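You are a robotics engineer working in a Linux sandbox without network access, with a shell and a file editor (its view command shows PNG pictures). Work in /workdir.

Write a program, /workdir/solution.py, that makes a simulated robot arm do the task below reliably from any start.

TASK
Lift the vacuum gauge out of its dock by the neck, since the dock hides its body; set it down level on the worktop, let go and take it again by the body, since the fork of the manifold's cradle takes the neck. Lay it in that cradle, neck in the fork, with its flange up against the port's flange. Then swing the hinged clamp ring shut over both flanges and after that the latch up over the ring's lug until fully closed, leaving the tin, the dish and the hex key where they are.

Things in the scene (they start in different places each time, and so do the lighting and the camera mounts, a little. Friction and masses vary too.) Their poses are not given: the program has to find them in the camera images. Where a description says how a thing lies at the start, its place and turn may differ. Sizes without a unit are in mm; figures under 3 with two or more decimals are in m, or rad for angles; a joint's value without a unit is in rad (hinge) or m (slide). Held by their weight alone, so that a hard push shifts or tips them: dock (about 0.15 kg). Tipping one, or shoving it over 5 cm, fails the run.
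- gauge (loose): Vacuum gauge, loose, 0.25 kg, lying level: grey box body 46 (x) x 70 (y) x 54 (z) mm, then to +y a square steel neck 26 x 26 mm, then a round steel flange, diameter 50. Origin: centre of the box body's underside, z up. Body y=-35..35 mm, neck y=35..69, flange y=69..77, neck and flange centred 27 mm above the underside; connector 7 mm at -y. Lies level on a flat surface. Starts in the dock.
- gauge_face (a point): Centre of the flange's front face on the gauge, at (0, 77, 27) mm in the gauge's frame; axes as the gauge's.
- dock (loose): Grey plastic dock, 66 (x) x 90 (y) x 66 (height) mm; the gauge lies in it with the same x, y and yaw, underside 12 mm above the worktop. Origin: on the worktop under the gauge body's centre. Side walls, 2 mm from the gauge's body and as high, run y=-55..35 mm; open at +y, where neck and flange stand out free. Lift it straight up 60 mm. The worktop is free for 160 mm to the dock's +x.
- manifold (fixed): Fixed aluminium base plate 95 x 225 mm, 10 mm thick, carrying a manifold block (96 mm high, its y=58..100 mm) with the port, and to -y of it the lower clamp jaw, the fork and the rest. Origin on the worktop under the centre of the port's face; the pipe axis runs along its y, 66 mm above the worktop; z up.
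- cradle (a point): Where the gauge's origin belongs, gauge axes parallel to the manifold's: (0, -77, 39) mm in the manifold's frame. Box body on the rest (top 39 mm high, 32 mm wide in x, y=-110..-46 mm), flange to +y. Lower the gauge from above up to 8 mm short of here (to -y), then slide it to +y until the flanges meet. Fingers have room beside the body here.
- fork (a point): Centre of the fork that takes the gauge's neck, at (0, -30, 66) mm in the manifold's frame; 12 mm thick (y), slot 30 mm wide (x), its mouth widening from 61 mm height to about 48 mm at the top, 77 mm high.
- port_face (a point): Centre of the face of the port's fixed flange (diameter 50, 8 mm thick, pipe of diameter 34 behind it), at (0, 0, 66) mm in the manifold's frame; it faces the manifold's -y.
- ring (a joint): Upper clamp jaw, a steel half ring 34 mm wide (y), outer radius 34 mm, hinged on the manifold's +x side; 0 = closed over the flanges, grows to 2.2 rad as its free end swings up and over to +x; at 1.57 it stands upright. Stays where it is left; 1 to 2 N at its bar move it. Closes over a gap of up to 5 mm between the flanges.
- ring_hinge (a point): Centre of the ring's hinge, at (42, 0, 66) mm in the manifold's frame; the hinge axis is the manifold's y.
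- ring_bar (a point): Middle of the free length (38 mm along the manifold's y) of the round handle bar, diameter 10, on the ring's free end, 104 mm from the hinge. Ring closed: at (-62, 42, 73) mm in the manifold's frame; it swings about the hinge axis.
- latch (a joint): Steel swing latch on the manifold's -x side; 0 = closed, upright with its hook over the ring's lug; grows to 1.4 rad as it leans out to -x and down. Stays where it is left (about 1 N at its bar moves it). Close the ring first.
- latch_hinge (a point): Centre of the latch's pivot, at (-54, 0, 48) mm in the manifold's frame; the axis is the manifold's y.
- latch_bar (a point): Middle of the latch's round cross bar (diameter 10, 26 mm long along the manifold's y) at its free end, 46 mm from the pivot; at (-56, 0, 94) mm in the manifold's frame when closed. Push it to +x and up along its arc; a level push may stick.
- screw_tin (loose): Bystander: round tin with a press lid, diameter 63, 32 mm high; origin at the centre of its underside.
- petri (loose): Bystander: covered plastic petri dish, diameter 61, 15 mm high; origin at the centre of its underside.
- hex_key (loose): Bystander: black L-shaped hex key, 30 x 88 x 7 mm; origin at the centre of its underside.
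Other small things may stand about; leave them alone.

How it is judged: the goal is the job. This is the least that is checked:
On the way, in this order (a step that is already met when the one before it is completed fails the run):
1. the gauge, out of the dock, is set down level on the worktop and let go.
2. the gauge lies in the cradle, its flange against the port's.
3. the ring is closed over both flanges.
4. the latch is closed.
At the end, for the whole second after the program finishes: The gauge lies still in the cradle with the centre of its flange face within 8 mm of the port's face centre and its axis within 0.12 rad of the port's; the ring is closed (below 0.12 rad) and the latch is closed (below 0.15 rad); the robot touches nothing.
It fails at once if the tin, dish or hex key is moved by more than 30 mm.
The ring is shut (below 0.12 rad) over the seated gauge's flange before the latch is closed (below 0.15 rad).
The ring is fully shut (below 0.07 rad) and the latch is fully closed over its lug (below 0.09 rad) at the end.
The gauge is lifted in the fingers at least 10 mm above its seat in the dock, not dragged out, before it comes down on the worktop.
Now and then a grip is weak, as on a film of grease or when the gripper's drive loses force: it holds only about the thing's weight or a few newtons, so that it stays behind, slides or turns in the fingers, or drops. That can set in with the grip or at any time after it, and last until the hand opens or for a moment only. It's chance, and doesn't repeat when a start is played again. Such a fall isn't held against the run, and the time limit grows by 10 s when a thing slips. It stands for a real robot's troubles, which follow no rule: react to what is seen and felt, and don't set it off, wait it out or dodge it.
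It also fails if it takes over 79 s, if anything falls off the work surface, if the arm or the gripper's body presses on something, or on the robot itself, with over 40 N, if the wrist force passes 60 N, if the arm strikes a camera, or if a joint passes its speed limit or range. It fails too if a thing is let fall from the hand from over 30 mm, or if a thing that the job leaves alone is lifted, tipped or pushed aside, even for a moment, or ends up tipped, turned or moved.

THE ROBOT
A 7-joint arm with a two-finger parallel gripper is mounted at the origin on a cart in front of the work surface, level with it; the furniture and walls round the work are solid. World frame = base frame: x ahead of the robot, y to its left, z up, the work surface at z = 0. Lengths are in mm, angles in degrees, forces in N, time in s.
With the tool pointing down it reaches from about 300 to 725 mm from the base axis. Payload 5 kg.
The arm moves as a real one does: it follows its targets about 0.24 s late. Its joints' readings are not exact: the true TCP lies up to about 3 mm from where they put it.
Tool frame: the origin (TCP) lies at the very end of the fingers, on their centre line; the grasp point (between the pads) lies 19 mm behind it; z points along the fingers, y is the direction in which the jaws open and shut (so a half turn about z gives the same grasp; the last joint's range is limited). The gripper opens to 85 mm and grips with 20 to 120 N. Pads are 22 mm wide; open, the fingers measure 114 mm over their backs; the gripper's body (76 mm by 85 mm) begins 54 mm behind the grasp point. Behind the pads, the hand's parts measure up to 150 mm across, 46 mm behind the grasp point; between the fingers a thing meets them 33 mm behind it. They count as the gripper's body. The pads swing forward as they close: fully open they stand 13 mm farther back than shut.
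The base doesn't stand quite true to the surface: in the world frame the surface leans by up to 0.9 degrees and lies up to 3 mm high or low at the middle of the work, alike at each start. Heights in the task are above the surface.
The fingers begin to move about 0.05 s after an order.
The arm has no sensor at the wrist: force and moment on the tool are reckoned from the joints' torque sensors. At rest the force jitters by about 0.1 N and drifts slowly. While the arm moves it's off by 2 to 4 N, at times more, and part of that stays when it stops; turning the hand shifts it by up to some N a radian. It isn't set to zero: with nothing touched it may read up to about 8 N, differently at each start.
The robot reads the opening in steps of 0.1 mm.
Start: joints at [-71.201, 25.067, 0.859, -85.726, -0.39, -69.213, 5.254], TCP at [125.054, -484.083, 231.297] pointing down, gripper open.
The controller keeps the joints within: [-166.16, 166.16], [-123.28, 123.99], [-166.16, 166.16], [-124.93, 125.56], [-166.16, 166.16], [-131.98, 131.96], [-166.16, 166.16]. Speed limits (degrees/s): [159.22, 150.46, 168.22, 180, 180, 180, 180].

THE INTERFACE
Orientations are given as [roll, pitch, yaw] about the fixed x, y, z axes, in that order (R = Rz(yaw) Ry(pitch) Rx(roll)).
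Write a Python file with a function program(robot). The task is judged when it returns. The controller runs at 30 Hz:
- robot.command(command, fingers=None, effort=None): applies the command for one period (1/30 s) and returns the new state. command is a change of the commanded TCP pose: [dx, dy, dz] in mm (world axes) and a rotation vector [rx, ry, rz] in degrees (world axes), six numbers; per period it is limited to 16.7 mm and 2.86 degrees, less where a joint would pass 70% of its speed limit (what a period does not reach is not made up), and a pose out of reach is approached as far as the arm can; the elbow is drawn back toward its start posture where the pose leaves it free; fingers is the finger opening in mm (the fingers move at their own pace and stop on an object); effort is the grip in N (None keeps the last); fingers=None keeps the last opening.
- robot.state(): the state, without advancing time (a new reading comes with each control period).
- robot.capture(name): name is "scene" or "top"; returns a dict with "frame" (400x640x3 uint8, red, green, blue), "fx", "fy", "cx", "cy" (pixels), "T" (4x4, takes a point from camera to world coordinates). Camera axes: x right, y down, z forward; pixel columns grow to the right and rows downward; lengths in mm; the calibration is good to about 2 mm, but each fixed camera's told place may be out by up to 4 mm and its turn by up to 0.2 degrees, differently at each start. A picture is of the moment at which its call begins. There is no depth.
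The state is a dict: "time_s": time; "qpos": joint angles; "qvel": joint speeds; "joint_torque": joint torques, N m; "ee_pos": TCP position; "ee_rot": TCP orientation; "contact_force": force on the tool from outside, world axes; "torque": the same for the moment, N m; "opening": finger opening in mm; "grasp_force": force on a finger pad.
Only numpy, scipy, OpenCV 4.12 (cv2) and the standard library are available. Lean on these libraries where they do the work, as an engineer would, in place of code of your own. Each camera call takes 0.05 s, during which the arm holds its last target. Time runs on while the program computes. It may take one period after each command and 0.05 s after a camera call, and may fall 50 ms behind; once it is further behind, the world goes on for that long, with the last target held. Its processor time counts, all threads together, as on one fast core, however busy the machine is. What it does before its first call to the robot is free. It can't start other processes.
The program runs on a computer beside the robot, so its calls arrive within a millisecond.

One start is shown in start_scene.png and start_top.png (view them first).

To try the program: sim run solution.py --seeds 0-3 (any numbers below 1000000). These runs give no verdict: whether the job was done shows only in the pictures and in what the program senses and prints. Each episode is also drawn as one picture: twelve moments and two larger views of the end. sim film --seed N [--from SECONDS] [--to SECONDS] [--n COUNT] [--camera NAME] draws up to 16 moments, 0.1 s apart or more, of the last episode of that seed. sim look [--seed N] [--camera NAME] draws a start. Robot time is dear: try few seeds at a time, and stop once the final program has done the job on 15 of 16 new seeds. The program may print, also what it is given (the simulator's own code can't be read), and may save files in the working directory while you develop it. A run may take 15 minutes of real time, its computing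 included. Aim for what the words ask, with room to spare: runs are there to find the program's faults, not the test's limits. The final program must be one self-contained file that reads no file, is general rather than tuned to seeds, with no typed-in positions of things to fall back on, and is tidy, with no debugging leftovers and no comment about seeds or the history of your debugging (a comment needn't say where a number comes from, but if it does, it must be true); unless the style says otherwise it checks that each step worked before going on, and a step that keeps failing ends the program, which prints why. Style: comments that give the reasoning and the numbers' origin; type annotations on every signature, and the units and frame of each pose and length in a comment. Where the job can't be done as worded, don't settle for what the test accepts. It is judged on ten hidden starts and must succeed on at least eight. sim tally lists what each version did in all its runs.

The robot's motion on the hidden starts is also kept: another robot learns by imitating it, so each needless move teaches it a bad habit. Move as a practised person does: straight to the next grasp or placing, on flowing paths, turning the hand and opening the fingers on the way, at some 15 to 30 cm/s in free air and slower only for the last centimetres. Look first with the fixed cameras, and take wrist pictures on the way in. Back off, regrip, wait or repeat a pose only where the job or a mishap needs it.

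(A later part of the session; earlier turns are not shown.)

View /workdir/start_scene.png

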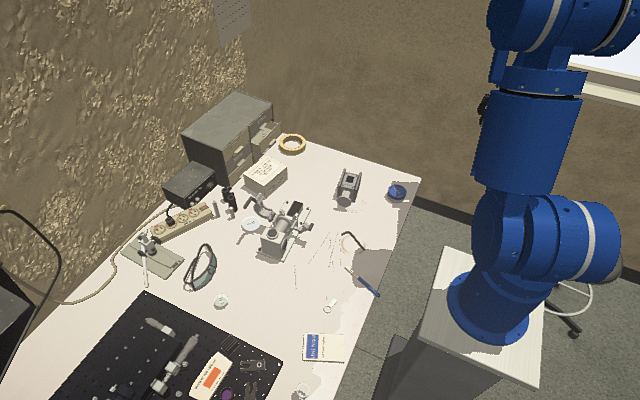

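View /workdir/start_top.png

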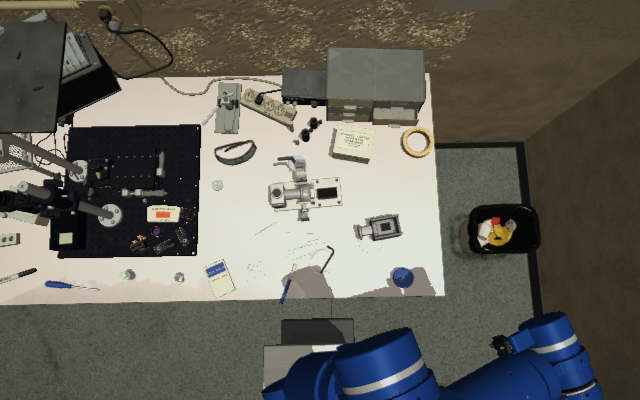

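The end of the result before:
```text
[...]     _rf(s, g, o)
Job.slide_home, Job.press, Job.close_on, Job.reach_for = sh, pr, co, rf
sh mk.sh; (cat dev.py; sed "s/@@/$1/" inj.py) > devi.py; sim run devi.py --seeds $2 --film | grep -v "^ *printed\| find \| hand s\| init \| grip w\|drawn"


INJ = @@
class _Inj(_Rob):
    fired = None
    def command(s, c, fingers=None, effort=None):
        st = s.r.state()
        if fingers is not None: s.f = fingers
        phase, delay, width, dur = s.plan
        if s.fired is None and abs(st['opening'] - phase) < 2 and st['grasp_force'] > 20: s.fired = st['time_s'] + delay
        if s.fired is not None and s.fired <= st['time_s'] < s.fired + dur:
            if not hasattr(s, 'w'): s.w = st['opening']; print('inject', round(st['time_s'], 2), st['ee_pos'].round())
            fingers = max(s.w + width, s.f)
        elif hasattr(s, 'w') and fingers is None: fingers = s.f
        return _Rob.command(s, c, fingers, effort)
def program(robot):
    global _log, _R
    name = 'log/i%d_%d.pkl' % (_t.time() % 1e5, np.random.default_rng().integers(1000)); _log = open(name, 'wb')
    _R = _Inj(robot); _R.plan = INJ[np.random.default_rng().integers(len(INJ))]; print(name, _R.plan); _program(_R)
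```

```bash
cd /workdir; sed -n 95,175p task.py; ls -t log | head -12; cat lg.py; sim tally | tail -20
```

```text
        seated = self.manifold @ CRADLE
        solids = (GAUGE + hiding(MANIFOLD_FRONT, inv(CRADLE))
                  + hiding(hand(self.arm.state["opening"]), inv(seated) @ self.arm.tool))
        score, seen = locate(scene, solids, seated, 3, 4)
        note("cradle", s=score, d=inv(seated) @ seen)
        off = inv(seated) @ seen
        return off if score > 0.5 and abs(off[0, 3]) < 6 and abs(yaw_of(off)) < 0.15 else None

    def check_seated(self) -> None:
        """The flanges must meet: a gap of 3 mm is too much, as the picture is good to about 1 mm."""
        off = self.see_in_cradle(self.arm.look("scene"))
        if off is None or off[1, 3] < -2:
            self.arm.halt()
            raise Mishap("the gauge is not up against the port")

    # ---- holding the gauge

    def close_on(self, grasp: Pose, width: float) -> None:
        """Close the fingers, which have been sent to `grasp` on the gauge, and check that they stop at `width` mm."""
        arm = self.arm
        arm.arrive(3.5)
        opening = arm.grip(EFFORT)
        note("grip", w=opening)
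        if abs(opening - width) > 2:
            arm.release(min(max(opening, width) + 18, 85))
            raise Mishap(f"the fingers stopped at {opening:.1f} mm, not at {width:.0f} mm")
        # The height at which the arm really stopped tells later just where the gauge will touch down.
        self.grasp = raised(grasp, (inv(self.gauge) @ arm.tool - grasp)[2, 3])
        self.sound, self.slipped = np.array([opening, arm.state["grasp_force"]]), False

    def grip_slips(self) -> bool:
        """Watcher: True when the grip is first felt to slip. If the gauge is gone, the step is given up."""
        change = (self.arm.state["opening"], self.arm.state["grasp_force"]) - self.sound
        if change[0] < -5:
            self.arm.halt()
            self.grasp = None
            raise Mishap("the gauge slipped out of the fingers")
        # A sound grip kept its force to within 2 N; slips changed it by 8 N and more.
        if not self.slipped and (abs(change[0]) > 0.6 or abs(change[1]) > 5):
            self.slipped = True
            note("weak", c=change)
            return True
        return False

    def over(self, goal: Pose) -> bool:
        """Whether the TCP is within 12 mm of being straight above a world pose."""
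        return bool(np.linalg.norm((self.arm.tool - goal)[:2, 3]) < 12)

    def carry(self, route: list[Via], goal: Pose, speed: float, beyond: list[Via],
              *watchers: Callable[[], bool]) -> bool:
        """Take the gauge along `route`, down to the tool's world pose `goal`, and on through `beyond`.

        True if a watcher ended it. A gauge that has slipped may hang lower by up to the 32 mm that
        the pads overlap it, so it comes down slowly from that height.
        """
        arm, slipped_before = self.arm, self.slipped
        slow_from = 32 if self.slipped else 7
        descent = [Via(raised(goal, slow_from + 9), speed), Via(raised(goal, slow_from), 35)]
        if not route:
            descent = [via for via in descent if via.tool[2, 3] < arm.target[2]]
        ended = arm.follow([*route, *descent, Via(goal, SLOW), *beyond], self.grip_slips, *watchers)
        if self.slipped == slipped_before:
            return ended
        arm.halt()
        if not self.over(goal):
            raise Mishap("the grip slipped")
        return self.carry([], goal, speed, beyond, *watchers)

    def set_down(self, route: list[Via], place: Pose) -> bool:
        """Set the gauge down at world pose `place` and let go; True if it touched just where it should."""
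        arm = self.arm
        down = place @ self.grasp

        def landed() -> bool:
            # A gauge that hangs askew touches early and softly: go on until it has been pressed level.
            if arm.distance(down) < 2:
                return arm.push()[2] > 4
            return arm.distance(down) < 70 and arm.push()[2] > 2 and arm.forces[-1][2] > 20

        felt = self.carry(route, raised(down, 1.5), 170, [Via(raised(down, -5), CREEP)], landed)
        early = (arm.tool - down)[2, 3]
r16191_110.pkl
r16150_279.pkl
r16112_698.pkl
r16062_990.pkl
i16018_826.pkl
i16018_745.pkl
i16017_131.pkl
i15882_416.pkl
i15879_44.pkl
i15870_316.pkl
i15871_492.pkl
i15835_504.pkl
import pickle,sys,numpy as np
def load(f):
    o=[];h=open(f,'rb')
    try:
        while 1:o.append(pickle.load(h))
    except Exception: return o
if __name__=='__main__':
    np.set_printoptions(suppress=True,precision=1,linewidth=200,floatmode='fixed')
    L=load(sys.argv[1]); a,b=map(float,sys.argv[2:4]); k=int(sys.argv[4]) if len(sys.argv)>4 else 1
    C=[e for e in L if e[0]=='cmd']; p=L[0][2]['ee_pos'].copy()
    for i,e in enumerate(C):
        p+=e[1][:3]; s=e[3]
        if a<=s['time_s']<=b and i%k==0: print('%.2f'%s['time_s'],s['ee_pos'],p-s['ee_pos'],s['contact_force'],'%.1f %.1f'%(s['opening'],s['grasp_force']))
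versions 1-6: 32 runs
version 7, dev.py: 3 runs, on seeds 0-2; peak wrist force 57 N, highest fall 0 mm, largest shift of a thing to be left alone 4 mm
version 8, dev.py: 12 runs, on seeds 2-13; peak wrist force 28 N, highest fall 0 mm, largest shift of a thing to be left alone 6 mm
version 9, devx.py: 2 runs, on seeds 3-4; peak wrist force 55 N, highest fall 0 mm, largest shift of a thing to be left alone 2 mm
version 10, dev.py: 5 runs, on seeds 3-7; peak wrist force 16 N, highest fall 0 mm, largest shift of a thing to be left alone 2 mm
version 11, devi.py: 8 runs, on seeds 14-21; peak wrist force 28 N, highest fall 65 mm, largest shift of a thing to be left alone 5 mm
version 12, devi.py: 12 runs, on seeds 30-41; peak wrist force 39 N, highest fall 0 mm, largest shift of a thing to be left alone 4 mm
version 13, devi.py: 8 runs, on seeds 42-49; peak wrist force 48 N, highest fall 73 mm, largest shift of a thing to be left alone 3 mm
version 14, devi.py: 3 runs, on seeds 46-48; peak wrist force 14 N, highest fall 83 mm, largest shift of a thing to be left alone 2 mm
version 15, dev.py: 1 runs, on seeds 47; peak wrist force 11 N, highest fall 0 mm, largest shift of a thing to be left alone 0 mm
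version 16, devi.py: 1 runs, on seeds 50; peak wrist force 59 N, highest fall 0 mm, largest shift of a thing to be left alone 3 mm
version 17, devi.py: 1 runs, on seeds 51; peak wrist force 42 N, highest fall 0 mm, largest shift of a thing to be left alone 2 mm
version 18, devi.py: 1 runs, on seeds 52; peak wrist force 31 N, highest fall 0 mm, largest shift of a thing to be left alone 10 mm
The program as it stands hasn't run.
```

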